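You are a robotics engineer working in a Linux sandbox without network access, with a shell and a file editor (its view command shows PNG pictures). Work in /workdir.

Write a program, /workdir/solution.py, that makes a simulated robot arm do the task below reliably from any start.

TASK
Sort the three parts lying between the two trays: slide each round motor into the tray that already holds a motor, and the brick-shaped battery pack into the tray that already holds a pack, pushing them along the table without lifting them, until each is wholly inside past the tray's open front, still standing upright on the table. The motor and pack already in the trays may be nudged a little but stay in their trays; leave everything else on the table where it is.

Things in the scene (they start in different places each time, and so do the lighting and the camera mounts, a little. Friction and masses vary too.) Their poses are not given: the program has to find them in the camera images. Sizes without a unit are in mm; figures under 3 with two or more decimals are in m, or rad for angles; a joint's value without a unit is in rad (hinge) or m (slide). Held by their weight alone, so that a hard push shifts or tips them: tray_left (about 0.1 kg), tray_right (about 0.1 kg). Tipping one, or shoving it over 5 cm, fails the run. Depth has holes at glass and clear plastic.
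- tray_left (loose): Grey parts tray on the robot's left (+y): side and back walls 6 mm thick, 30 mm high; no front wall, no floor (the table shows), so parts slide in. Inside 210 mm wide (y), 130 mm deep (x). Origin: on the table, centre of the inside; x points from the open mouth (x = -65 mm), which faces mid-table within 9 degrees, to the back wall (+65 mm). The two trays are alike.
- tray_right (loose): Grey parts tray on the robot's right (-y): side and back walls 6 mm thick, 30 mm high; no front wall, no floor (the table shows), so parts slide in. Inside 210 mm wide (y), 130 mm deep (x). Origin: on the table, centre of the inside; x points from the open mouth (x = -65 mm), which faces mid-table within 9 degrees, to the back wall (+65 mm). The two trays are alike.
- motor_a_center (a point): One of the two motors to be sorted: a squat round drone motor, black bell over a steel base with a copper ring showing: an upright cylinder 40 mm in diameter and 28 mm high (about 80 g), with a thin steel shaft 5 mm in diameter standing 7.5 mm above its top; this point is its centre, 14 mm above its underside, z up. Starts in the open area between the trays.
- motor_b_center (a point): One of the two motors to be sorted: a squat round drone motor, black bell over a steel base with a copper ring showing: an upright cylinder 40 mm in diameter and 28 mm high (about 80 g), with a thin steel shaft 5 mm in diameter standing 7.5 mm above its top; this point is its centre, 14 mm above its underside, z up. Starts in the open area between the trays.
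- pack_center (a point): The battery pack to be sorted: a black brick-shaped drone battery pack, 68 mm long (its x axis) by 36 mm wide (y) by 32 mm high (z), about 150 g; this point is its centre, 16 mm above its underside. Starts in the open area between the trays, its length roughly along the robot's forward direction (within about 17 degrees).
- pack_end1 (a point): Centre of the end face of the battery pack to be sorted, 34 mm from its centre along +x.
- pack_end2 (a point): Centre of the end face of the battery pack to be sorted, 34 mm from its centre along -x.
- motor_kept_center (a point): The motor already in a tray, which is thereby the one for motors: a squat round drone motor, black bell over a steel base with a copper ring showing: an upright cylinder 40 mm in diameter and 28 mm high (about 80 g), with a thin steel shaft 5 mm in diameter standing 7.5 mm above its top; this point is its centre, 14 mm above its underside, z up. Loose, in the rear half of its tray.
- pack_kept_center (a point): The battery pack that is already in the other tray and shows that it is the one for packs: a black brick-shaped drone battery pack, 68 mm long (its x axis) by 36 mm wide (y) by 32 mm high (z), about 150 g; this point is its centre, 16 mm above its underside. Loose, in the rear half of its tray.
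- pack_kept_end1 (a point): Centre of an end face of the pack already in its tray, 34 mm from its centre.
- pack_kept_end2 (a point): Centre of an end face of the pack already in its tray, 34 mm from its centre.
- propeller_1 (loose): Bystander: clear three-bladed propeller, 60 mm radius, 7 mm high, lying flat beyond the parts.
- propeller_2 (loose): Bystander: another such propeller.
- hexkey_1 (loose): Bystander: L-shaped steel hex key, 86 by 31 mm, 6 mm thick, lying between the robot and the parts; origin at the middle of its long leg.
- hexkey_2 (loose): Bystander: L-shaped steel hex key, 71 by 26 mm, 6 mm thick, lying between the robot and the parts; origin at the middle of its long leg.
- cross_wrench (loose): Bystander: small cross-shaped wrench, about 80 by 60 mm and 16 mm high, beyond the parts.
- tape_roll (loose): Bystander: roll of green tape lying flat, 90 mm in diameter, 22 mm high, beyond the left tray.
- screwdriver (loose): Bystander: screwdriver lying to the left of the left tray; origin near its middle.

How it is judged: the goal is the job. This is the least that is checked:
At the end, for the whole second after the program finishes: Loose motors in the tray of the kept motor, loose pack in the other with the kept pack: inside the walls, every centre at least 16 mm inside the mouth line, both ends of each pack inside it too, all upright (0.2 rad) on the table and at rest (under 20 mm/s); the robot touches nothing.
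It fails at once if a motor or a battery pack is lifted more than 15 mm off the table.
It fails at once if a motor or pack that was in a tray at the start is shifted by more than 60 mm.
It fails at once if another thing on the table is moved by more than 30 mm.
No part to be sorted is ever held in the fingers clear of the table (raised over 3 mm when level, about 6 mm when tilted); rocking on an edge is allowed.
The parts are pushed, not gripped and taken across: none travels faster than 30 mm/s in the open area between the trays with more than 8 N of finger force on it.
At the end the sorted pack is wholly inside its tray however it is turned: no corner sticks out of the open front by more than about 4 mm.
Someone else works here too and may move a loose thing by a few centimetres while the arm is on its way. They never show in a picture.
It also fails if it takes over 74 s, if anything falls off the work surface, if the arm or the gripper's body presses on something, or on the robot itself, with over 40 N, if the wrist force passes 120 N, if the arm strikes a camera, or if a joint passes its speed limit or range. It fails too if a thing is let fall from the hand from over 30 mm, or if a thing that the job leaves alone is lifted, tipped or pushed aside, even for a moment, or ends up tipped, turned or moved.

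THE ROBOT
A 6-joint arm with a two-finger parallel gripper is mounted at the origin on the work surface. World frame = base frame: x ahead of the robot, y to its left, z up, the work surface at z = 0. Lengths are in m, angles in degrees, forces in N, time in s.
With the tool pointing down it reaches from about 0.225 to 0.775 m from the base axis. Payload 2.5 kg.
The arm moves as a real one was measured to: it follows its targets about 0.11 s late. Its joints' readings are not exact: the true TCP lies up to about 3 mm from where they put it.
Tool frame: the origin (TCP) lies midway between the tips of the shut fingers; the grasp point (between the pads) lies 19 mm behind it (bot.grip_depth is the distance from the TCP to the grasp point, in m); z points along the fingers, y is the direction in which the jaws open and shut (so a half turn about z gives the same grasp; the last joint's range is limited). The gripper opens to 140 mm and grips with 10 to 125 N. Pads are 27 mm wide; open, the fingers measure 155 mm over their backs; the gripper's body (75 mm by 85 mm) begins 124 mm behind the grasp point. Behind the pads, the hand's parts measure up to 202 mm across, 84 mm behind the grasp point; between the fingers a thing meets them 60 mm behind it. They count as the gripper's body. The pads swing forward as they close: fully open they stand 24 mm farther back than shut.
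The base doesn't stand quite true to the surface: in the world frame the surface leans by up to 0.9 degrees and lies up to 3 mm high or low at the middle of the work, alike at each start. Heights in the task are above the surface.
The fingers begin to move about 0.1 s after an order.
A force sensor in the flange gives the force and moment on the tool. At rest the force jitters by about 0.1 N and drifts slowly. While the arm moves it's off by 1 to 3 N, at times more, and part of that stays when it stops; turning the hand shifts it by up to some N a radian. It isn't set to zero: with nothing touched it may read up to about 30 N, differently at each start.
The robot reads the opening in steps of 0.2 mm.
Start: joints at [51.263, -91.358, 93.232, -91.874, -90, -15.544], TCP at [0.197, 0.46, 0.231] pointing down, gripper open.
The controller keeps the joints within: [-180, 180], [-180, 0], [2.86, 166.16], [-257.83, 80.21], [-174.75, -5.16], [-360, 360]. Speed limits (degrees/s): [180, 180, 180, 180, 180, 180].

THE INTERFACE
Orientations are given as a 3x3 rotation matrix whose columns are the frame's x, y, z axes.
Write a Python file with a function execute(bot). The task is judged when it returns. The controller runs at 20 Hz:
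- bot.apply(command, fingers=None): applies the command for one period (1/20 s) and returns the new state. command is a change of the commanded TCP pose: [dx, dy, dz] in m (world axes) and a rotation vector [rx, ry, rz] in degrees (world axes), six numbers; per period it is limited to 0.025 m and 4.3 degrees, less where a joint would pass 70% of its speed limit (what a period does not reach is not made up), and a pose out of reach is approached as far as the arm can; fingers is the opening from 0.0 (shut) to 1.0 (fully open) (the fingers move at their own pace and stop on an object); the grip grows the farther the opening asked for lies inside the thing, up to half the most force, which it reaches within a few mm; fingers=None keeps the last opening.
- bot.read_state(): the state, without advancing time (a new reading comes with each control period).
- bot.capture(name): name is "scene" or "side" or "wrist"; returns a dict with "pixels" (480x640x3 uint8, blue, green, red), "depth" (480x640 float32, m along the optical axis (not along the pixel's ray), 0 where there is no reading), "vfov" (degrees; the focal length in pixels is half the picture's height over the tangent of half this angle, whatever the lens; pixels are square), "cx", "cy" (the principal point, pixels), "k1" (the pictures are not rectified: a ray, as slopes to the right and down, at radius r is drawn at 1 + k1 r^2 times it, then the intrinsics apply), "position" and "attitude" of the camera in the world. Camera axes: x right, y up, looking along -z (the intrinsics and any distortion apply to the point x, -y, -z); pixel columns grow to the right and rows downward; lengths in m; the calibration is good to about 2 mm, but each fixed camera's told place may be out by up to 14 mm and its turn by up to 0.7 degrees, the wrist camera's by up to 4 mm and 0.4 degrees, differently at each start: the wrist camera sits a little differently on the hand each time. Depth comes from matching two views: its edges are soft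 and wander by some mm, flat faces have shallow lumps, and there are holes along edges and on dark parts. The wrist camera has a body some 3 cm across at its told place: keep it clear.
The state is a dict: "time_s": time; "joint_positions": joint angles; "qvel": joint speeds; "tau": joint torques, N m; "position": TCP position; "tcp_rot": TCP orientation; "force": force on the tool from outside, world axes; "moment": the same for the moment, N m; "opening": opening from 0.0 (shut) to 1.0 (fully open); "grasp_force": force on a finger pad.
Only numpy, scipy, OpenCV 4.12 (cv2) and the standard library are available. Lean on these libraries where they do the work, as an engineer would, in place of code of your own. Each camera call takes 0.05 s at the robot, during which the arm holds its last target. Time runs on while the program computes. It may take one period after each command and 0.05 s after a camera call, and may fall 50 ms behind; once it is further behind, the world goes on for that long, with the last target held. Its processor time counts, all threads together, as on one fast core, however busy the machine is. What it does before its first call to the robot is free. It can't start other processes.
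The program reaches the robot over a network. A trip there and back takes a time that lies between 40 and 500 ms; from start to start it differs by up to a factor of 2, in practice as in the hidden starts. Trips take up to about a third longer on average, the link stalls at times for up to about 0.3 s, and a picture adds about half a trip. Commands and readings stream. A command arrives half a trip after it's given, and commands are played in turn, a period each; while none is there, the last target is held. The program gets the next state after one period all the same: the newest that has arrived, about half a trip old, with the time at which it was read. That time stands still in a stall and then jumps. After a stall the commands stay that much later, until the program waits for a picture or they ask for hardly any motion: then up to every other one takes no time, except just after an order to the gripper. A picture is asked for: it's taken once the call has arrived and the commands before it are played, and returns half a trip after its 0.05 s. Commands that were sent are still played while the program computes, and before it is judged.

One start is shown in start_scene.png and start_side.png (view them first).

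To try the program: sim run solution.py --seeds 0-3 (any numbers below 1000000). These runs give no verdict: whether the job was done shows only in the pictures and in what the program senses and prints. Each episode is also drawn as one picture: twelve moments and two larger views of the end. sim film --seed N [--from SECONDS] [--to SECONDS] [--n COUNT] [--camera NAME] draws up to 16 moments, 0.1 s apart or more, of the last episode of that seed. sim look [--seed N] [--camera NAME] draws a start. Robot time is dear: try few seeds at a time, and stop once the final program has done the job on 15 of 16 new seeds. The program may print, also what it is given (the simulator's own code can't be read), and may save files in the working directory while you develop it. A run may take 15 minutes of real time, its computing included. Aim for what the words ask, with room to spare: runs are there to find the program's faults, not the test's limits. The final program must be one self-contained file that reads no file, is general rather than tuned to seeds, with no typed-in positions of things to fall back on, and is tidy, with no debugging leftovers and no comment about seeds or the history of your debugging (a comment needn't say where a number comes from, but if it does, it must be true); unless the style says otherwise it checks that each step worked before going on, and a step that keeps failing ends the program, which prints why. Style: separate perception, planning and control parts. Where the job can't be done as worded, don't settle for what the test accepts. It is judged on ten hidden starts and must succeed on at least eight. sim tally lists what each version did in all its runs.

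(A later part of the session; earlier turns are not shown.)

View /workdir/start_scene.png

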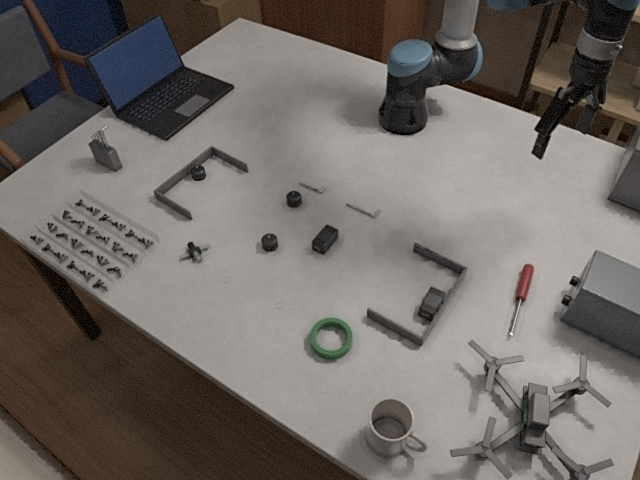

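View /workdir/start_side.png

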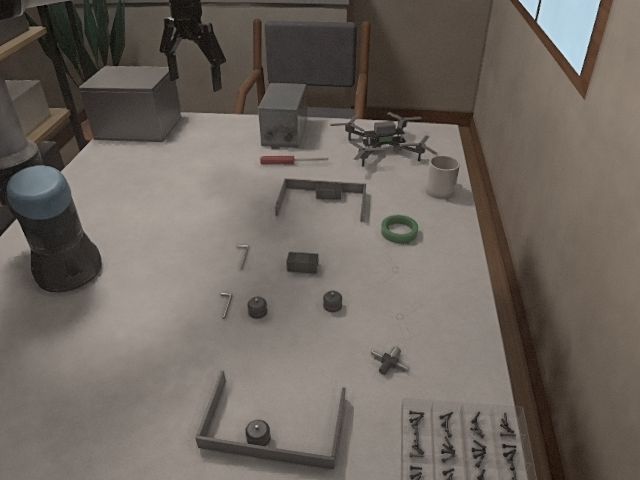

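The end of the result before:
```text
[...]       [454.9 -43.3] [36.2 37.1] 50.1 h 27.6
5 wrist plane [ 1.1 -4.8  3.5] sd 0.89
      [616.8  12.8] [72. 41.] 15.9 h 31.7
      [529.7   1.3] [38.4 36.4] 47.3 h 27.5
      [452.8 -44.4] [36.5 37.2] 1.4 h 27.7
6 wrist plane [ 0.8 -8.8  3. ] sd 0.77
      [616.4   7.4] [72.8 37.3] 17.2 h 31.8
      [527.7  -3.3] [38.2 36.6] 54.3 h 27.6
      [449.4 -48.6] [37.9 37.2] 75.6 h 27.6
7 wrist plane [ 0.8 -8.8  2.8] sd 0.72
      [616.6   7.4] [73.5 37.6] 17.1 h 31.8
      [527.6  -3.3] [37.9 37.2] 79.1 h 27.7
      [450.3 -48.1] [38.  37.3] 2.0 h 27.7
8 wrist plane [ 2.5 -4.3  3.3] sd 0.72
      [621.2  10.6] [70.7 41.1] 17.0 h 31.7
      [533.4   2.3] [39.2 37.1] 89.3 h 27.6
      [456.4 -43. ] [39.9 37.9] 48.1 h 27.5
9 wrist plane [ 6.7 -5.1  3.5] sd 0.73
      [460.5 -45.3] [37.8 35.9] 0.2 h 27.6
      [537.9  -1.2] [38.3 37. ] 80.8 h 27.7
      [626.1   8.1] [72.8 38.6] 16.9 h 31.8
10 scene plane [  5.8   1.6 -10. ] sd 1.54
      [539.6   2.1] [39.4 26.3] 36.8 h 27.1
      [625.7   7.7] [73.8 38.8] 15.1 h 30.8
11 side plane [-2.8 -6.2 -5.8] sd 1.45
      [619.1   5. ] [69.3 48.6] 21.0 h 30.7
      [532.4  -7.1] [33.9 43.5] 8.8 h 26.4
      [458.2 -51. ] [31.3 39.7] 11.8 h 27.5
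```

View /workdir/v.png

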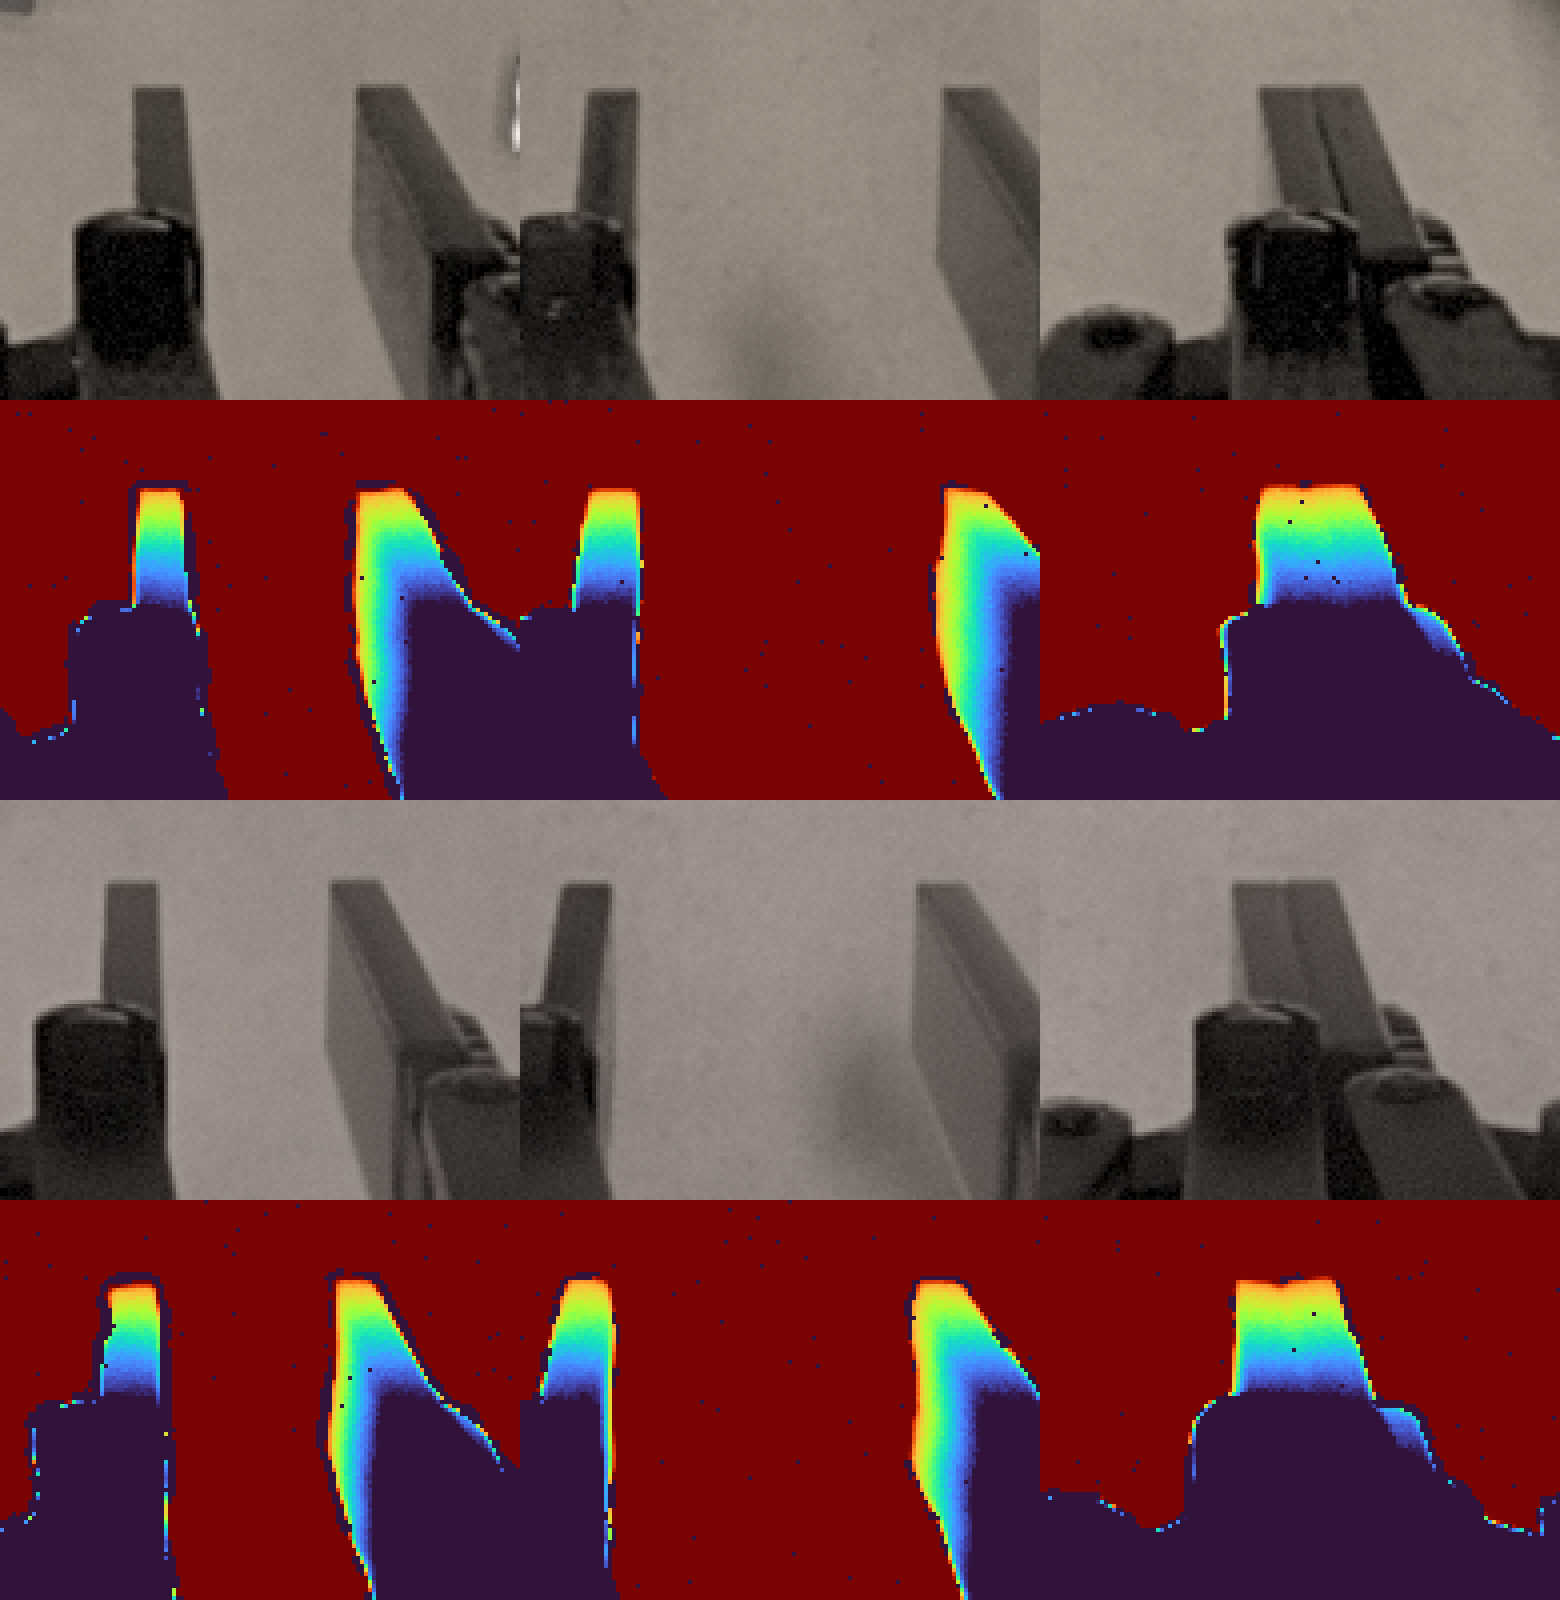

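```bash
cd /workdir; cat > solution.py <<'E'
"""Sort two motors and a battery pack into their trays by pushing them along the table.

The hand points down with its jaws partly open and pushes with the edges of its two pads: a motor
sits in the notch between them, a pack lies with its long side against both. Nothing is gripped.
The wrist camera looks ahead of the pads, and each push is checked and replanned on the way.

Units are m, s and rad. A pose is (x, y, heading) on the table.
"""
from dataclasses import dataclass

import cv2
import numpy as np
from scipy import ndimage, optimize
from scipy.spatial.transform import Rotation

# ------------------------------------------------------------------------------------ geometry

MOTOR, PACK = "motor", "pack"
MOTOR_RADIUS, MOTOR_HEIGHT = 0.020, 0.028
PACK_HALF = np.array([0.018, 0.034])    # a pack's heading is the normal of its long side
PACK_HEIGHT = 0.032
TRAY_HALF_DEPTH, TRAY_HALF_WIDTH, WALL = 0.065, 0.105, 0.006
PAD_HALF_WIDTH, PAD_THICKNESS, FULL_OPENING = 0.0135, 0.0075, 0.140
JAW_GAP = {MOTOR: 0.028, PACK: 0.040}
# How far ahead of the TCP a part's centre lies while it rests against both pads.
SEAT = {MOTOR: PAD_HALF_WIDTH + np.sqrt(MOTOR_RADIUS ** 2 - (JAW_GAP[MOTOR] / 2) ** 2),
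        PACK: PAD_HALF_WIDTH + PACK_HALF[0]}

# Top-down maps cover the arm's reach ahead of it; rows run along x, columns along y.
CELL = 0.002
MAP_ORIGIN = np.array([0.20, -0.55])
MAP_SHAPE = (326, 550)


class Setback(Exception):
    """A step did not work; the job goes on from a fresh survey."""


def wrap(angle, period=2 * np.pi):
    return (angle + period / 2) % period - period / 2


def direction(heading):
    return np.stack([np.cos(heading), np.sin(heading)], axis=-1)


def to_world(pose, points):
    """Points (n, 2) given in the frame of one pose or of an array of poses -> (..., n, 2)."""
    pose, points = np.asarray(pose)[..., None, :], np.asarray(points)
    c, s = np.cos(pose[..., 2]), np.sin(pose[..., 2])
    return np.stack([pose[..., 0] + c * points[:, 0] - s * points[:, 1],
                     pose[..., 1] + s * points[:, 0] + c * points[:, 1]], axis=-1)


def to_local(pose, points):
    c, s = np.cos(pose[2]), np.sin(pose[2])
    return (np.asarray(points) - pose[:2]) @ np.array([[c, -s], [s, c]])


def to_cells(points):
    return (points - MAP_ORIGIN) / CELL


def lattice(xs, ys):
    return np.stack(np.meshgrid(xs, ys, indexing="ij"), axis=-1).reshape(-1, 2)


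def rectangle(x0, x1, y0, y1):
    return np.array([[x0, y0], [x1, y0], [x1, y1], [x0, y1]])


def tool_rotation(yaw):
    """Tool pointing down with its x axis, the camera's side, along the given heading."""
    c, s = np.cos(yaw), np.sin(yaw)
    return np.array([[c, s, 0.0], [s, -c, 0.0], [0.0, 0.0, -1.0]])


OUTLINE = {MOTOR: MOTOR_RADIUS * direction(np.linspace(0, 2 * np.pi, 24, endpoint=False)),
           PACK: rectangle(-PACK_HALF[0], PACK_HALF[0], -PACK_HALF[1], PACK_HALF[1])}
TRAY_WALLS = [rectangle(-TRAY_HALF_DEPTH, TRAY_HALF_DEPTH, side * TRAY_HALF_WIDTH,
                        side * (TRAY_HALF_WIDTH + WALL)) for side in (-1, 1)]
TRAY_WALLS.append(rectangle(TRAY_HALF_DEPTH, TRAY_HALF_DEPTH + WALL,
                            -TRAY_HALF_WIDTH - WALL, TRAY_HALF_WIDTH + WALL))


@dataclass(eq=False)
class Part:
    kind: str
    pose: np.ndarray

    def outline(self):
        return to_world(self.pose, OUTLINE[self.kind])

    def depth_in(self, tray):
        """How far the whole part lies past the tray's mouth; -inf if it is beside the tray."""
        if abs(to_local(tray, self.pose[:2])[1]) > TRAY_HALF_WIDTH:
            return -np.inf
        return to_local(tray, self.outline())[:, 0].min() + TRAY_HALF_DEPTH


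def draw(trays=(), parts=()):
    """Map of the cells covered by the given trays' walls and parts."""
    image = np.zeros(MAP_SHAPE, np.uint8)
    polygons = [to_world(tray, wall) for tray in trays for wall in TRAY_WALLS]
    for polygon in polygons + [part.outline() for part in parts]:
        corners = np.round(to_cells(polygon)[:, ::-1] * 16).astype(np.int32)
        cv2.fillConvexPoly(image, corners, 1, shift=4)
    return image


def disc(radius):
    return cv2.getStructuringElement(cv2.MORPH_ELLIPSE, (2 * radius + 1, 2 * radius + 1))


def grow(mask, radius):
    return cv2.dilate(mask.astype(np.uint8), disc(radius)) > 0


# ---------------------------------------------------------------------------------- perception

SLICE_HEIGHT = 0.019        # parts and tray walls reach above this; tools lying flat do not
TOP_HEIGHT = 0.044          # no part or wall reaches this
CLUTTER_HEIGHT = 0.003
MOVE_RANGE = 0.08           # how far from its last known place a part is still recognised

SIDE_WALL_SAMPLES = [lattice(np.linspace(-TRAY_HALF_DEPTH + 0.001, TRAY_HALF_DEPTH, 44),
                             [side * (TRAY_HALF_WIDTH + WALL / 2)]) for side in (-1, 1)]
TRAY_SAMPLES = np.vstack(SIDE_WALL_SAMPLES + [
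    lattice([TRAY_HALF_DEPTH + WALL / 2], np.linspace(-TRAY_HALF_WIDTH, TRAY_HALF_WIDTH, 70))])
UNIT_SQUARE = lattice(np.linspace(-0.95, 0.95, 20), np.linspace(-0.95, 0.95, 20))
PART_SAMPLES = {MOTOR: MOTOR_RADIUS * UNIT_SQUARE[np.hypot(*UNIT_SQUARE.T) < 1],
                PACK: PACK_HALF * UNIT_SQUARE}


class Camera:
    """Turns the depth pictures of one camera into world points."""

    def __init__(self, picture):
        rows, cols = picture["depth"].shape
        focal = rows / 2 / np.tan(np.radians(picture["vfov"]) / 2)
        self.matrix = np.array([[focal, 0, picture["cx"]], [0, focal, picture["cy"]], [0, 0, 1]])
        self.distortion = np.array([picture["k1"], 0, 0, 0])
        right, down = cv2.initInverseRectificationMap(
            self.matrix, self.distortion, None, np.eye(3), (cols, rows), cv2.CV_32FC1)
        self.rays = np.dstack([right, -down, -np.ones_like(right)])
        self.shift = np.zeros(3)    # correction of the told place, in the camera's own axes

    def position(self, picture):
        return np.asarray(picture["position"]) + np.asarray(picture["attitude"]) @ self.shift

    def points(self, picture):
        return cv2.transform(self.rays * picture["depth"][..., None],
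                             np.c_[picture["attitude"], self.position(picture)])

    def pixels_of_cells(self, picture, plane):
        """For cv2.remap: the pixel that shows each map cell on the plane z = plane . (x, y, 1)."""
        to_xy = np.array([[0, CELL, MAP_ORIGIN[0]], [CELL, 0, MAP_ORIGIN[1]], [0, 0, 1]])
        to_xyz = np.vstack([to_xy[:2], plane @ to_xy])
        to_xyz[:, 2] -= self.position(picture)
        to_ray = np.diag([1, -1, -1]) @ np.asarray(picture["attitude"]).T @ to_xyz
        size = MAP_SHAPE[::-1]
        maps = cv2.initUndistortRectifyMap(self.matrix, self.distortion, np.linalg.inv(to_ray),
                                           np.eye(3), size, cv2.CV_32FC1)
        # Far outside the picture the lens model folds back, so those cells are ruled out.
        ideal = cv2.initUndistortRectifyMap(np.eye(3), None, np.linalg.inv(to_ray),
                                            np.eye(3), size, cv2.CV_32FC1)
        maps[0][cv2.magnitude(*ideal) > 1.3] = -1
        return maps

    def align_to_pads(self, picture, hand):
        """Correct the wrist camera's place so that the pads' edges appear where they are."""
        seen = self.points(picture)[picture["depth"] > 0]
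        tool = (seen[seen[:, 2] > hand.position[2]] - hand.position) @ hand.rotation
        x, y, z = tool.T
        pads = tool[(z > -0.045) & (z < -0.012) & (abs(x - PAD_HALF_WIDTH) < 0.008)
                    & (abs(y) < hand.gap / 2 + PAD_THICKNESS + 0.008)]
        if len(pads) < 80:
            raise Setback("the pads are not to be seen in the wrist picture")
        edges = pads[abs(pads[:, 0] - np.percentile(pads[:, 0], 65)) < 0.001]
        error = [np.median(edges[:, 0]) - PAD_HALF_WIDTH,
                 np.percentile(edges[:, 1], [5, 95]).mean(), 0.0]
        self.shift -= np.asarray(picture["attitude"]).T @ hand.rotation @ error


def fit_table(points):
    """The table as z = plane . (x, y, 1), fitted while ever fewer outliers are let in."""
    basis, z = np.c_[points[:, :2], np.ones(len(points))], points[:, 2]
    plane = np.zeros(3)
    for tolerance in (0.035, 0.012, 0.005, 0.003):
        near = abs(basis @ plane - z) < tolerance
        if near.sum() < 200:
            raise Setback("the table is not to be seen")
        plane = np.linalg.lstsq(basis[near], z[near], rcond=None)[0]
    return plane


class View:
    """One depth picture as top-down maps.

    evidence is +1 where something part-high stands, -1 where nothing does, 0 where it can't be told.
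    """

    def __init__(self, camera, picture, hand=None):
        points, valid = camera.points(picture), picture["depth"] > 0
        cells = np.rint(to_cells(points[..., :2])).astype(np.int32)
        on_map = (valid & (cells[..., 0] >= 0) & (cells[..., 0] < MAP_SHAPE[0])
                  & (cells[..., 1] >= 0) & (cells[..., 1] < MAP_SHAPE[1]))
        self.table = fit_table(points[::6, ::6][on_map[::6, ::6]])
        height = cv2.transform(points, np.array([[*-self.table[:2], 1, -self.table[2]]]))
        height[~valid] = 0

        masked = height > TOP_HEIGHT
        if hand is not None:
            tool = cv2.transform(points, np.c_[hand.rotation.T, -hand.position @ hand.rotation])
            masked |= (valid & (tool[..., 2] < 0.004) & (abs(tool[..., 0]) < PAD_HALF_WIDTH + 0.001)
                       & (abs(abs(tool[..., 1]) - (hand.gap + PAD_THICKNESS) / 2) < PAD_THICKNESS))
        usable = ~grow(masked, 3)

        def scatter(pixels, values):
            image = np.zeros(MAP_SHAPE, np.float32)
            image[tuple(cells[pixels].T)] = values
            return image

        def gather(pixels, maps):
            return cv2.remap(pixels.astype(np.uint8), *maps, cv2.INTER_NEAREST) > 0

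        tall = on_map & usable & (height > SLICE_HEIGHT)
        self.tops = scatter(tall, height[tall])
        at_slice = camera.pixels_of_cells(picture, self.table + [0, 0, SLICE_HEIGHT])
        empty = gather(valid & usable & (height <= SLICE_HEIGHT), at_slice)
        solid = cv2.morphologyEx((self.tops > 0).astype(np.uint8), cv2.MORPH_CLOSE, disc(2)) > 0
        self.evidence = solid.astype(np.float32) - empty
        self.smooth = cv2.GaussianBlur(self.evidence, (0, 0), 1.2)

        # Clear plastic gives no depth, so holes that border on nothing tall count as things.
        raised = cv2.medianBlur(height, 3) > CLUTTER_HEIGHT
        holes = cv2.morphologyEx((~valid).astype(np.uint8), cv2.MORPH_OPEN, np.ones((3, 3))) > 0
        holes &= ~grow(height > SLICE_HEIGHT, 10)
        at_table = camera.pixels_of_cells(picture, self.table)
        self.occupied = (scatter(on_map & usable & raised, 1) > 0) | gather(holes, at_table)
        self.bare = gather(valid & usable & ~raised, at_table) & ~self.occupied

    def sample(self, pose, samples, image=None):
        image = self.evidence if image is None else image
        return ndimage.map_coordinates(image, to_cells(to_world(pose, samples)).T, order=1)

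    def refine(self, pose, samples, turn=True):
        """The pose nearby at which the shape covers the most evidence."""
        steps = np.diag([0.003, 0.003, 0.04])[:3 if turn else 2]
        best = optimize.minimize(
            lambda u: -self.sample(pose + u @ steps, samples, self.smooth).mean(),
            np.zeros(len(steps)), method="Nelder-Mead",
            options={"initial_simplex": np.vstack([np.zeros(len(steps)), np.eye(len(steps))]),
                     "xatol": 0.05, "fatol": 1e-3})
        return pose + best.x @ steps

    def find_tray(self, side):
        """Pose of the tray on the left (side = 1) or right (-1); its mouth faces mid-table."""
        coarse = cv2.pyrDown(self.evidence)
        half = 40
        matches = []
        for heading in side * np.pi / 2 + np.radians(np.arange(-16, 17, 4)):
            walls = np.zeros((2 * half + 1, 2 * half + 1), np.float32)
            cells = np.rint(to_world([0, 0, heading], TRAY_SAMPLES) / (2 * CELL)).astype(int)
            walls[tuple((cells + half).T)] = 1
            # Taking away a wider blur leaves a template that answers to thin walls only.
            template = cv2.GaussianBlur(walls, (0, 0), 0.8) - cv2.GaussianBlur(walls, (0, 0), 3.0)
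            score = cv2.filter2D(coarse, -1, template)
            score[:, side * (MAP_ORIGIN[1] + 2 * CELL * np.arange(score.shape[1])) < 0] = -np.inf
            peak = np.unravel_index(score.argmax(), score.shape)
            matches.append((score[peak], *(MAP_ORIGIN + 2 * CELL * np.array(peak)), heading))
        pose = self.refine(np.array(max(matches)[1:]), TRAY_SAMPLES)
        if self.sample(pose, TRAY_SAMPLES).mean() < 0.2:
            raise Setback(f"the {'left' if side > 0 else 'right'} tray is not to be seen")
        return pose

    def find_parts(self, trays):
        """The motors and packs in good view, in the trays and between them."""
        near_trays = np.zeros(MAP_SHAPE, np.uint8)
        corners = np.vstack([to_world(tray, TRAY_SAMPLES) for tray in trays])
        cv2.fillConvexPoly(near_trays, cv2.convexHull(to_cells(corners)[:, ::-1].astype(np.int32)), 1)
        core = disc(7).astype(np.float32)
        score = cv2.filter2D(self.evidence, -1, core / core.sum())
        score[~grow(near_trays, 30)] = 0
        parts = []
        while score.max() > 0.6:
            peak = np.unravel_index(score.argmax(), score.shape)
            part = self.fit_part(peak)
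            if self.sample(part.pose, PART_SAMPLES[part.kind]).mean() > 0.7:
                parts.append(part)
            score[grow(draw(parts=[part]), 3)] = 0
            cv2.circle(score, (int(peak[1]), int(peak[0])), 5, 0, -1)
        return parts

    def fit_part(self, cell):
        """The part whose top covers the given cell; its height tells a pack from a motor."""
        centre = MAP_ORIGIN + CELL * np.array(cell)
        tops = self.tops[max(cell[0] - 5, 0):cell[0] + 6, max(cell[1] - 5, 0):cell[1] + 6]
        if np.median(tops[tops > 0]) < (MOTOR_HEIGHT + PACK_HEIGHT) / 2:
            return Part(MOTOR, self.refine(np.r_[centre, 0.0], PART_SAMPLES[MOTOR], turn=False))
        guesses = [np.r_[centre + along * direction(heading + np.pi / 2), heading]
                   for heading in np.radians(np.arange(0, 180, 15)) for along in (-0.016, 0, 0.016)]
        guess = max(guesses, key=lambda pose: self.sample(pose, PART_SAMPLES[PACK]).sum())
        return Part(PACK, self.refine(guess, PART_SAMPLES[PACK]))


class World:
    """What is known of the table: built from a survey, kept up to date from close-up views."""

    def __init__(self, view):
        self.trays = [view.find_tray(side) for side in (1, -1)]
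        self.parts = view.find_parts(self.trays)
        kinds = [part.kind for part in self.parts]
        if (kinds.count(MOTOR), kinds.count(PACK)) != (3, 2):
            raise Setback(f"expected three motors and two packs but saw {kinds}")
        self.clutter = np.zeros(MAP_SHAPE, bool)
        self.update_surface(view)

    def update_surface(self, view):
        self.table = view.table
        other = view.occupied & ~grow(draw(self.trays, self.parts), 5)
        _, labels, stats, _ = cv2.connectedComponentsWithStats(grow(other, 1).astype(np.uint8))
        other &= (stats[:, cv2.CC_STAT_AREA] > 40)[labels]
        self.clutter = (self.clutter & ~grow(view.bare, 1)) | other

    def update(self, view):
        for tray in self.trays:
            self.update_tray(view, tray)
        found = view.find_parts(self.trays)
        pairs = sorted(((np.linalg.norm(old.pose[:2] - new.pose[:2]), old, new)
                        for old in self.parts for new in found if old.kind == new.kind),
                       key=lambda pair: pair[0])
        matched = set()
        for distance, old, new in pairs:
            if distance < MOVE_RANGE and not {old, new} & matched:
                old.pose = new.pose
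                matched |= {old, new}
        for part in set(self.parts) - matched:
            if (view.sample(part.pose, PART_SAMPLES[part.kind]) < -0.5).mean() > 0.35:
                raise Setback(f"a {part.kind} is no longer where it was")
        self.update_surface(view)
        return matched

    @staticmethod
    def update_tray(view, tray):
        """Refit a tray if both its side walls are in view; object if it has gone."""
        if all((abs(view.sample(tray, wall)) > 0.3).mean() > 0.3 for wall in SIDE_WALL_SAMPLES):
            tray[:] = view.refine(tray, TRAY_SAMPLES)
        wall_nearby = cv2.dilate(view.evidence, disc(3))
        if (view.sample(tray, TRAY_SAMPLES, wall_nearby) < -0.5).sum() > 8:
            raise Setback("a tray is no longer where it was")

    def table_height(self, xy):
        return np.asarray(xy) @ self.table[:2] + self.table[2]


# ------------------------------------------------------------------------------------ planning

STANDOFF = 0.014            # gap between pads and part as the hand comes down
MIN_CLEARANCE = 0.004
GOOD_CLEARANCE = 0.020
MIN_TURN_RADIUS = 0.04
GOAL_DEPTHS = (0.014, 0.022, 0.030, 0.038)      # of the whole part past the mouth
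SORTED_DEPTH = 0.007
PATH_SAMPLES = 32
SURVEY_REACH = 0.72         # slope to either side that the wrist picture covers, less a margin
CAMERA_AHEAD, CAMERA_ABOVE = 0.08, 0.22         # the wrist camera's rough place from the TCP

# Footprints as discs (x, y, radius) about the part's centre.
BODY_DISCS = {MOTOR: np.array([[0, 0, MOTOR_RADIUS]]),
              PACK: np.vstack([np.c_[lattice([0], [-0.016, 0, 0.016]), np.full(3, PACK_HALF[0])],
                               np.c_[lattice([-0.014, 0.014], [-0.030, 0.030]), np.full(4, 0.005)]])}


@dataclass
class Push:
    part: Part
    path: np.ndarray        # poses of the part's centre, heading the way it is pushed
    seat: np.ndarray        # the part's centre as seen from the TCP (ahead, to the left)
    cost: float

    def hand_path(self):
        return np.c_[to_world(self.path, [-self.seat])[:, 0], self.path[:, 2]]

    def hand_start(self):
        return np.r_[to_world(self.hand_path()[0], [[-STANDOFF, 0]])[0], self.path[0, 2]]


def survey_pose(trays):
    """TCP place, above the table, from which the wrist camera sees both trays at yaw 0."""
    walls = np.vstack([to_world(tray, TRAY_SAMPLES) for tray in trays])
    low, high = walls.min(axis=0), walls.max(axis=0)
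    middle = (low + high) / 2
    camera_height = (high[1] - low[1]) / 2 / SURVEY_REACH + TOP_HEIGHT
    return np.array([middle[0] - CAMERA_AHEAD, middle[1], camera_height - CAMERA_ABOVE])


def assign_trays(world):
    """Index of the tray for each kind of part, going by what lies deepest in each tray."""
    kept = [max(world.parts, key=lambda part: part.depth_in(tray)) for tray in world.trays]
    if (kept[0].kind == kept[1].kind
            or any(part.depth_in(tray) < 0 for part, tray in zip(kept, world.trays))):
        raise Setback("the trays do not hold one kind of part each")
    return {part.kind: index for index, part in enumerate(kept)}


def candidate_paths(part, tray, headings):
    """Cubic curves from the part, leaving at each heading, to many places in the tray.

    Returns the poses (paths, samples, 3) and each path's depth past the mouth.
    """
    start = to_local(tray, part.pose[:2])
    specs = []
    for leave in wrap(np.asarray(headings) - tray[2]):
        straight = np.clip(leave, -0.5, 0.5)
        for arrive in (straight, -0.3, 0.0, 0.3):
            extent = -to_world([0, 0, arrive], OUTLINE[part.kind])[:, 0].min()
            for depth in GOAL_DEPTHS:
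                x = depth + extent - TRAY_HALF_DEPTH
                if x < start[0] + 0.004:
                    continue
                ys = start[1] + (x - start[0]) * np.tan(straight) + 0.010 * np.arange(-40, 41)
                room = TRAY_HALF_WIDTH - OUTLINE[part.kind][:, 1].max() - MIN_CLEARANCE
                specs += [(leave, arrive, x, y, depth) for y in ys[abs(ys) < room]]
    if not specs:
        return np.zeros((0, PATH_SAMPLES, 3)), np.zeros(0)
    leave, arrive, x, y, depth = np.array(specs).T
    end = np.c_[x, y]
    handle = np.linalg.norm(end - start, axis=1, keepdims=True) / 3
    controls = np.stack([np.broadcast_to(start, end.shape), start + handle * direction(leave),
                         end - handle * direction(arrive), end], axis=1)
    t = np.linspace(0, 1, PATH_SAMPLES)[:, None]
    xy = np.hstack([(1 - t) ** 3, 3 * t * (1 - t) ** 2, 3 * t * t * (1 - t), t ** 3]) @ controls
    tangent = np.hstack([(1 - t) ** 2, 2 * t * (1 - t), t * t]) @ np.diff(controls, axis=1)
    heading = np.arctan2(tangent[..., 1], tangent[..., 0]) + tray[2]
    return np.dstack([to_world(tray, xy.reshape(-1, 2)).reshape(xy.shape), heading]), depth


def plan_push(world, part, tray, hand_pose=None):
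    """The best clear push of a part into a tray, or None.

    With hand_pose the push goes on from there, the part being against the pads already.
    """
    seat = np.array([SEAT[part.kind], 0.0])
    if hand_pose is not None:
        headings, seat = [hand_pose[2]], to_local(hand_pose, part.pose[:2])
    elif part.kind == MOTOR:
        headings = tray[2] + np.radians([0, -12, 12, -25, 25, -40, 40, -58, 58, -78, 78])
    else:
        headings = [tray[2] + wrap(part.pose[2] - tray[2], np.pi)]
    paths, depths = candidate_paths(part, tray, headings)

    steps = np.linalg.norm(np.diff(paths[..., :2], axis=1), axis=2)
    turns = abs(np.diff(paths[..., 2], axis=1))
    gentle = (turns * MIN_TURN_RADIUS <= steps).all(axis=1)
    paths, depths, steps, turns = paths[gentle], depths[gentle], steps[gentle], turns[gentle]
    if not len(paths):
        return None

    others = [other for other in world.parts if other is not part]
    free = ~(world.clutter | (draw(world.trays, others) > 0))
    distance = CELL * cv2.distanceTransform(free.astype(np.uint8), cv2.DIST_L2, cv2.DIST_MASK_PRECISE)

    def clearance(poses, discs):
        cells = to_cells(to_world(poses, discs[:, :2])).astype(np.float32).reshape(len(poses), -1, 2)
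        gaps = cv2.remap(distance, cells[..., 1], cells[..., 0], cv2.INTER_LINEAR)
        return (gaps.reshape(*poses.shape[:2], -1) - discs[:, 2]).min(axis=2)

    def pad_discs(xs):
        ys = np.array([-1, 1]) * (JAW_GAP[part.kind] + PAD_THICKNESS) / 2
        return np.c_[lattice(xs, ys) - seat, np.full(2 * len(xs), 0.005)]

    body = clearance(paths, BODY_DISCS[part.kind])
    pads = clearance(paths, pad_discs([-0.010, 0.008]))
    if hand_pose is None:
        pads[:, :1] = clearance(paths[:, :1], pad_discs(np.linspace(-0.010 - STANDOFF, 0.010, 5)))
    # What starts closer to something than the margin may go, as long as it comes no closer.
    pad_margin = MIN_CLEARANCE if hand_pose is None else np.minimum(MIN_CLEARANCE, pads[:, 0] - 0.001)
    clear = ((body.min(axis=1) > np.minimum(MIN_CLEARANCE, body[:, 0] - 0.001))
             & (pads.min(axis=1) > pad_margin))
    if not clear.any():
        return None

    crowding = np.clip(1 - np.minimum(body, pads) / GOOD_CLEARANCE, 0, None) ** 2
    cost = (crowding.max(axis=1) + 2 * crowding.mean(axis=1)
            + steps.sum(axis=1) + 0.1 * turns.sum(axis=1) + 0.1 * abs(paths[:, -1, 2] - tray[2])
            + 0.4 * np.clip(1 - depths / 0.032, 0, None) ** 2)
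    best = np.where(clear, cost, np.inf).argmin()
    return Push(part, paths[best], seat, cost[best])


def choose_push(world, parts, tray_of):
    """The easiest push among the parts that are still to be sorted."""
    pushes = [plan_push(world, part, world.trays[tray_of[part.kind]]) for part in parts]
    pushes = [push for push in pushes if push is not None]
    if not pushes:
        raise Setback("no part has a clear way to its tray")
    return min(pushes, key=lambda push: push.cost)


# ------------------------------------------------------------------------------------- control

PERIOD = 0.05
TRAVEL_SPEED, VERTICAL_SPEED, PUSH_SPEED, TOUCH_SPEED = 0.35, 0.08, 0.085, 0.028
TRAVEL_TURN_RATE, PUSH_TURN_RATE = np.radians(72), np.radians(45)
PUSH_HEIGHT, HOVER_HEIGHT = 0.010, 0.058        # of the fingertips above the table
FORCE_LIMIT = 14.0
LEG_LENGTH = 0.13           # longest stretch pushed without a look
LAST_LEG = 0.085            # the last look is this far from the goal, just short of the mouth
TIME_LIMIT, PUSH_TIME = 74.0, 9.0
MAX_SETBACKS = 5


@dataclass
class Hand:
    position: np.ndarray
    rotation: np.ndarray
    gap: float


class Arm:
    """Streams smooth motions of the downward-pointing tool; its pose is (x, y, z, yaw)."""

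    def __init__(self, bot):
        self.bot = bot
        self.opening = None
        self.synchronise()

    def synchronise(self):
        hand = self.hand()
        self.pose = np.r_[hand.position, np.arctan2(hand.rotation[1, 0], hand.rotation[0, 0])]

    def hand(self):
        state = self.bot.read_state()
        return Hand(np.asarray(state["position"]), np.asarray(state["tcp_rot"]),
                    state["opening"] * FULL_OPENING)

    def time(self):
        return self.bot.read_state()["time_s"]

    def table_pose(self):
        return self.pose[[0, 1, 3]]

    def set_gap(self, gap):
        self.opening = gap / FULL_OPENING

    def follow(self, waypoints, speeds, turn_rate=TRAVEL_TURN_RATE, ramp=6, guarded=False):
        """Move through the waypoints, taking `ramp` periods to start, corner and stop."""
        path = np.vstack([self.pose, waypoints])
        legs = np.diff(path, axis=0)
        times = np.r_[0, np.cumsum(np.maximum(np.linalg.norm(legs[:, :3], axis=1) / speeds,
                                              abs(legs[:, 3]) / turn_rate) + 1e-6)]
        ticks = np.arange(1 - ramp, times[-1] / PERIOD + ramp) * PERIOD
        targets = np.column_stack([np.convolve(np.interp(ticks, times, axis), np.ones(ramp) / ramp,
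                                               mode="valid") for axis in path.T])
        resting_force = self.tool_force(self.bot.read_state())
        for target in targets[1:]:
            step = target - self.pose
            state = self.bot.apply([*step[:3], 0.0, 0.0, np.degrees(step[3])], self.opening)
            self.pose = target
            if guarded and np.linalg.norm(self.tool_force(state) - resting_force) > FORCE_LIMIT:
                raise Setback("the fingers ran into something")

    @staticmethod
    def tool_force(state):
        return np.asarray(state["force"]) @ np.asarray(state["tcp_rot"])

    def wrist_picture(self):
        """A picture taken at rest, and the hand's state in it."""
        for _ in range(3):
            for _ in range(4):
                self.bot.apply(np.zeros(6), self.opening)
            picture, hand = self.bot.capture("wrist"), self.hand()
            turn = Rotation.from_matrix(hand.rotation.T @ tool_rotation(self.pose[3])).magnitude()
            if np.linalg.norm(hand.position - self.pose[:3]) < 0.002 and turn < 0.02:
                return picture, hand
        self.synchronise()
        raise Setback("the arm did not reach its target")


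class Sorter:
    """Survey, push one part, and survey again, until all parts are seen to be in their trays."""

    def __init__(self, bot):
        self.bot = bot
        self.arm = Arm(bot)
        self.camera = None
        self.trays = None
        self.tray_of = None
        self.world = None

    def run(self):
        setbacks = 0
        while setbacks < MAX_SETBACKS:
            try:
                self.survey()
                waiting = [part for part in self.world.parts
                           if part.depth_in(self.tray_for(part)) < SORTED_DEPTH]
                if not waiting:
                    depths = ", ".join(f"{part.kind} {1000 * part.depth_in(self.tray_for(part)):.0f}"
                                       for part in self.world.parts)
                    return f"Sorted. Past the mouth, in mm: {depths}."
                if self.arm.time() > TIME_LIMIT - PUSH_TIME:
                    return f"Stopped: no time left for the {len(waiting)} unsorted part(s)."
                self.push(self.line_up(waiting))
            except Setback as setback:
                setbacks += 1
                print(f"{self.arm.time():.1f} s: {setback}")
            self.withdraw()
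        return f"Stopped after {setbacks} setbacks."

    def tray_for(self, part):
        return self.world.trays[self.tray_of[part.kind]]

    def above_table(self, poses, height):
        poses = np.atleast_2d(poses)
        return np.c_[poses[:, :2], self.world.table_height(poses[:, :2]) + height, poses[:, 2]]

    def locate_trays(self):
        """Rough tray poses from whichever fixed camera shows them."""
        for name in ("scene", "side"):
            picture = self.bot.capture(name)
            try:
                view = View(Camera(picture), picture)
                return [view.find_tray(side) for side in (1, -1)]
            except Setback as setback:
                print(f"{name} camera: {setback}")
        raise Setback("neither fixed camera shows both trays")

    def survey(self):
        """See the whole job from above. After a failed survey the fixed cameras pick a new spot."""
        trays, self.trays = self.trays or self.locate_trays(), None
        self.arm.set_gap(JAW_GAP[MOTOR])
        self.arm.follow([[*survey_pose(trays), 0.0]], TRAVEL_SPEED, ramp=8)
        picture, hand = self.arm.wrist_picture()
        if self.camera is None:
            camera = Camera(picture)
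            camera.align_to_pads(picture, hand)
            self.camera = camera
        self.world = World(View(self.camera, picture, hand))
        self.tray_of = self.tray_of or assign_trays(self.world)
        self.trays = self.world.trays

    def look(self, part):
        """Update the world from where the hand is; the given part has to be in view."""
        picture, hand = self.arm.wrist_picture()
        if part not in self.world.update(View(self.camera, picture, hand)):
            raise Setback(f"lost sight of the {part.kind}")

    def line_up(self, waiting):
        """Hover behind a part until a look confirms the place for coming down."""
        push = choose_push(self.world, waiting, self.tray_of)
        for _ in range(4):
            self.arm.set_gap(JAW_GAP[push.part.kind])
            self.arm.follow(self.above_table(push.hand_start(), HOVER_HEIGHT), TRAVEL_SPEED, ramp=8)
            self.look(push.part)
            part = push.part
            push = (plan_push(self.world, part, self.tray_for(part))
                    or choose_push(self.world, waiting, self.tray_of))
            if push.part is part and np.linalg.norm(push.hand_start()[:2] - self.arm.pose[:2]) < 0.025:
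                return push
        raise Setback("could not line up behind a part")

    def push(self, push):
        """Come down behind the part and push it in, stopping on the way to look and replan."""
        part, start = push.part, push.hand_start()
        self.arm.follow(np.vstack([self.above_table(start, HOVER_HEIGHT),
                                   self.above_table(start, PUSH_HEIGHT)]),
                        VERTICAL_SPEED, ramp=4, guarded=True)
        touching = False
        while True:
            path = push.hand_path()
            along = np.r_[0, np.cumsum(np.linalg.norm(np.diff(push.path[:, :2], axis=0), axis=1))]
            to_last_look = along[-1] - LAST_LEG
            final = to_last_look < 0.03
            length = along[-1] if final else to_last_look / np.ceil(to_last_look / LEG_LENGTH)
            count = np.count_nonzero(along <= length + 1e-9)
            speeds = np.where(touching | (along[:count] > 0.008), PUSH_SPEED, TOUCH_SPEED)
            self.arm.follow(self.above_table(path[:count], PUSH_HEIGHT), speeds, PUSH_TURN_RATE,
                            guarded=True)
            if final:
                return
            touching = True
            part.pose = push.path[count - 1].copy()
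            self.look(part)
            self.check_seated(part)
            push = plan_push(self.world, part, self.tray_for(part), self.arm.table_pose())
            if push is None:
                raise Setback(f"the {part.kind} has no clear way on")

    def check_seated(self, part):
        hand = self.arm.table_pose()
        ahead, aside = to_local(hand, part.pose[:2])
        askew = abs(wrap(part.pose[2] - hand[2], np.pi)) if part.kind == PACK else 0.0
        if abs(ahead - SEAT[part.kind]) > 0.008 or abs(aside) > 0.011 or askew > 0.2:
            raise Setback(f"the {part.kind} is not against both pads")

    def withdraw(self):
        """If the hand is down, back off from the part and rise above the walls."""
        pose = self.arm.table_pose()
        if self.world is None or self.arm.pose[2] > self.above_table(pose, HOVER_HEIGHT - 0.005)[0, 2]:
            return
        back = self.arm.pose + [*(-0.006 * direction(pose[2])), 0.002, 0.0]
        up = self.above_table(back[[0, 1, 3]], HOVER_HEIGHT)
        self.arm.follow(np.vstack([back, up]), np.array([TOUCH_SPEED, 2 * VERTICAL_SPEED]), ramp=3)


def execute(bot):
    cv2.setNumThreads(1)
    print(Sorter(bot).run())
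E
cat > off.py <<'E'
import pickle,sys,time,numpy as np,cv2
import solution as S
cv2.setNumThreads(1)
np.set_printoptions(precision=1,suppress=True,linewidth=150)
def fmt(p): return np.r_[p[:2]*1000,np.degrees(p[2])]
ims=[]
for fn in ('data/p56571.pkl','data/p62944.pkl'):
  o=pickle.load(open(fn,'rb'))
  for i,(n,c,s) in enumerate(o[:10]):
    t=time.process_time(); cam=S.Camera(c); t1=time.process_time()
    hand=S.Hand(s['position'],s['tcp_rot'],s['opening']*.14) if n=='wrist' else None
    if i>2: cam.align_to_pads(c,hand); print('shift',cam.shift*1000)
    t2=time.process_time();v=S.View(cam,c,hand); t3=time.process_time()
    if i<2:
        tr=[v.find_tray(k) for k in(1,-1)]; print(n,[fmt(p) for p in tr],[v.sample(p,S.TRAY_SAMPLES).mean() for p in tr],S.survey_pose(tr)*1000)
    t4=time.process_time()
    ps=v.find_parts(tr); print(i,[(p.kind,fmt(p.pose)) for p in ps]); print('   t',np.array([t1-t,t3-t2,t4-t3,time.process_time()-t4])*1000)
    if i in (0,1,3,4,7,9): ims.append(np.dstack([(v.evidence*100+120).astype('u1'),(v.evidence*100+120).astype('u1'),(v.occupied*255).astype('u1')]))
cv2.imwrite('v.png',np.vstack([np.hstack(ims[i:i+3]) for i in range(0,12,3)]))
E
python3 off.py
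```

View /workdir/v.png

```text
scene [array([531.5, 295.7,  82.3]), array([ 537.4, -283.8,  -87. ])] [np.float32(0.90766984), np.float32(0.94507957)] [452.2   9.9 334.1]
0 [('motor', array([443., -28.,   0.])), ('motor', array([507.1, 345.1,   0. ])), ('pack', array([516.5,  29.1,  95.8])), ('motor', array([602.9,  83. ,   0. ])), ('motor', array([ 501. , -328.8,    0. ])), ('motor', array([507., 345.,   0.])), ('pack', array([495.6, 344. ,  92.9])), ('motor', array([ 501. , -328.9,    0. ]))]
   t [601.3 568.9 250.8 107.5]
side [array([534.9, 296.6,  83.1]), array([ 545.4, -281. ,  -85.7])] [np.float32(0.49997523), np.float32(0.93417186)] [459.   10.  333.2]
1 [('motor', array([448.9, -29. ,   0. ])), ('pack', array([498.3, 349.1,  77.4])), ('pack', array([521. ,  32.2,  96.3])), ('motor', array([ 511. , -325.1,    0. ]))]
   t [206.2 200.9 247.7  86.7]
2 []
   t [89.8 76.8  0.  63.7]
shift [0.2 1.  0.2]
3 [('motor', array([459., -33.,   0.])), ('pack', array([504. , 344.5,  91.1])), ('pack', array([531.7,  27.9,  92.9])), ('motor', array([615.,  83.,   0.]))]
   t [91.8 26.4  0.  83.4]
shift [0.3 1.1 0.3]
4 [('motor', array([457., -31.,   0.])), ('pack', array([501.6, 341.2,  83.9])), ('pack', array([529.6,  29.1,  94.1])), ('motor', array([613. ,  81.3,   0. ]))]
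   t [60.8 60.3  0.  85.2]
shift [0.2 1.  0.2]
5 [('motor', array([455. , -30.9,   0. ])), ('pack', array([527.6,  30.5,  95.5])), ('motor', array([ 517., -325.,    0.])), ('motor', array([611. ,  82.7,   0. ]))]
   t [93.  26.4  0.  75.4]
shift [0.1 1.2 0.3]
6 [('motor', array([455. , -32.9,   0. ])), ('pack', array([529.1,  28. ,  95.4]))]
   t [60.9 66.7  0.  73.8]
shift [0.4 0.8 0.2]
7 [('motor', array([455., -33.,   0.])), ('pack', array([530. ,  28.3,  94.6]))]
   t [62.9 35.8  0.  79. ]
shift [0.7 0.8 0.2]
8 [('motor', array([457., -33.,   0.])), ('pack', array([529.5,  25.6,  95.2])), ('motor', array([614.9,  80.9,   0. ]))]
   t [61.9 32.6  0.  75.8]
shift [0.4 1.  0.2]
9 [('motor', array([459., -33.,   0.])), ('pack', array([531.3,  28. ,  94.9])), ('motor', array([615. ,  80.9,   0. ]))]
   t [80.  34.5  0.  74. ]
scene [array([538.9, 327. ,  97.7]), array([ 530.6, -308.8,  -93.1])] [np.float32(0.8367996), np.float32(0.8567335)] [456.8  13.  373.3]
0 [('pack', array([ 549.5, -362.1,   92.1])), ('motor', array([582.9, 375. ,   0. ])), ('pack', array([622.9,   6.9, 106.4])), ('pack', array([ 558.6, -351.9,   19.6]))]
   t [ 69.8  28.1 254.5  99.9]
side [array([536.9, 325.7,  97.6]), array([ 526.6, -310.6,  -91.3])] [np.float32(0.6056075), np.float32(0.967108)] [454.8  13.  371.2]
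1 [('motor', array([457., -51.,   0.])), ('pack', array([ 549.6, -346.1,   85.8])), ('motor', array([531.1,  -6.9,   0. ])), ('motor', array([577., 381.,   0.])), ('pack', array([620.5,   5.9, 103.3])), ('motor', array([ 561., -347.,    0.])), ('motor', array([ 560.9, -347. ,    0. ])), ('motor', array([ 560.8, -347. ,    0. ])), ('motor', array([ 539., -345.,    0.]))]
   t [ 63.6  26.  241.6 103.6]
2 []
   t [61.5 26.3  0.  55.3]
shift [4.2 0.1 0. ]
3 [('motor', array([456.9, -47. ,   0. ])), ('motor', array([533.,  -1.,   0.])), ('motor', array([575. , 376.9,   0. ])), ('pack', array([622. ,   6.6, 106.2]))]
   t [61.6 25.5  0.  77.5]
shift [4.2 0.1 0. ]
4 [('motor', array([455. , -48.8,   0. ])), ('motor', array([531. ,  -1.2,   0. ])), ('pack', array([620.2,   7.9, 106.6]))]
   t [60.7 37.1  0.  70.1]
shift [4.1 0.1 0. ]
5 [('motor', array([451., -47.,   0.])), ('motor', array([531. ,  -2.9,   0. ])), ('pack', array([ 549.7, -344.5,   87.4])), ('pack', array([617.5,   9.5, 106.8])), ('motor', array([ 549.1, -345. ,    0. ]))]
   t [60.5 24.5  0.  88.6]
shift [4.1 0.  0. ]
6 [('motor', array([453., -49.,   0.])), ('motor', array([531.,  -3.,   0.])), ('pack', array([620.8,   7.4, 106.3]))]
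   t [61.4 29.9  0.  72.5]
shift [4.2 0.2 0.1]
7 [('motor', array([454.9, -49. ,   0. ])), ('motor', array([532.9,  -2.9,   0. ])), ('pack', array([621.9,   7.9, 106.4]))]
   t [62.6 44.5  0.  71.8]
shift [4.  0.4 0.1]
8 [('motor', array([455. , -48.9,   0. ])), ('motor', array([533.,  -3.,   0.])), ('pack', array([621.8,   5.9, 106.6]))]
   t [61.2 29.2  0.  71.2]
shift [4.  0.1 0. ]
9 [('motor', array([455. , -47.1,   0. ])), ('motor', array([533.,  -1.,   0.])), ('pack', array([623.1,   7.8, 106. ]))]
   t [61.2 28.2  0.  72.1]
```

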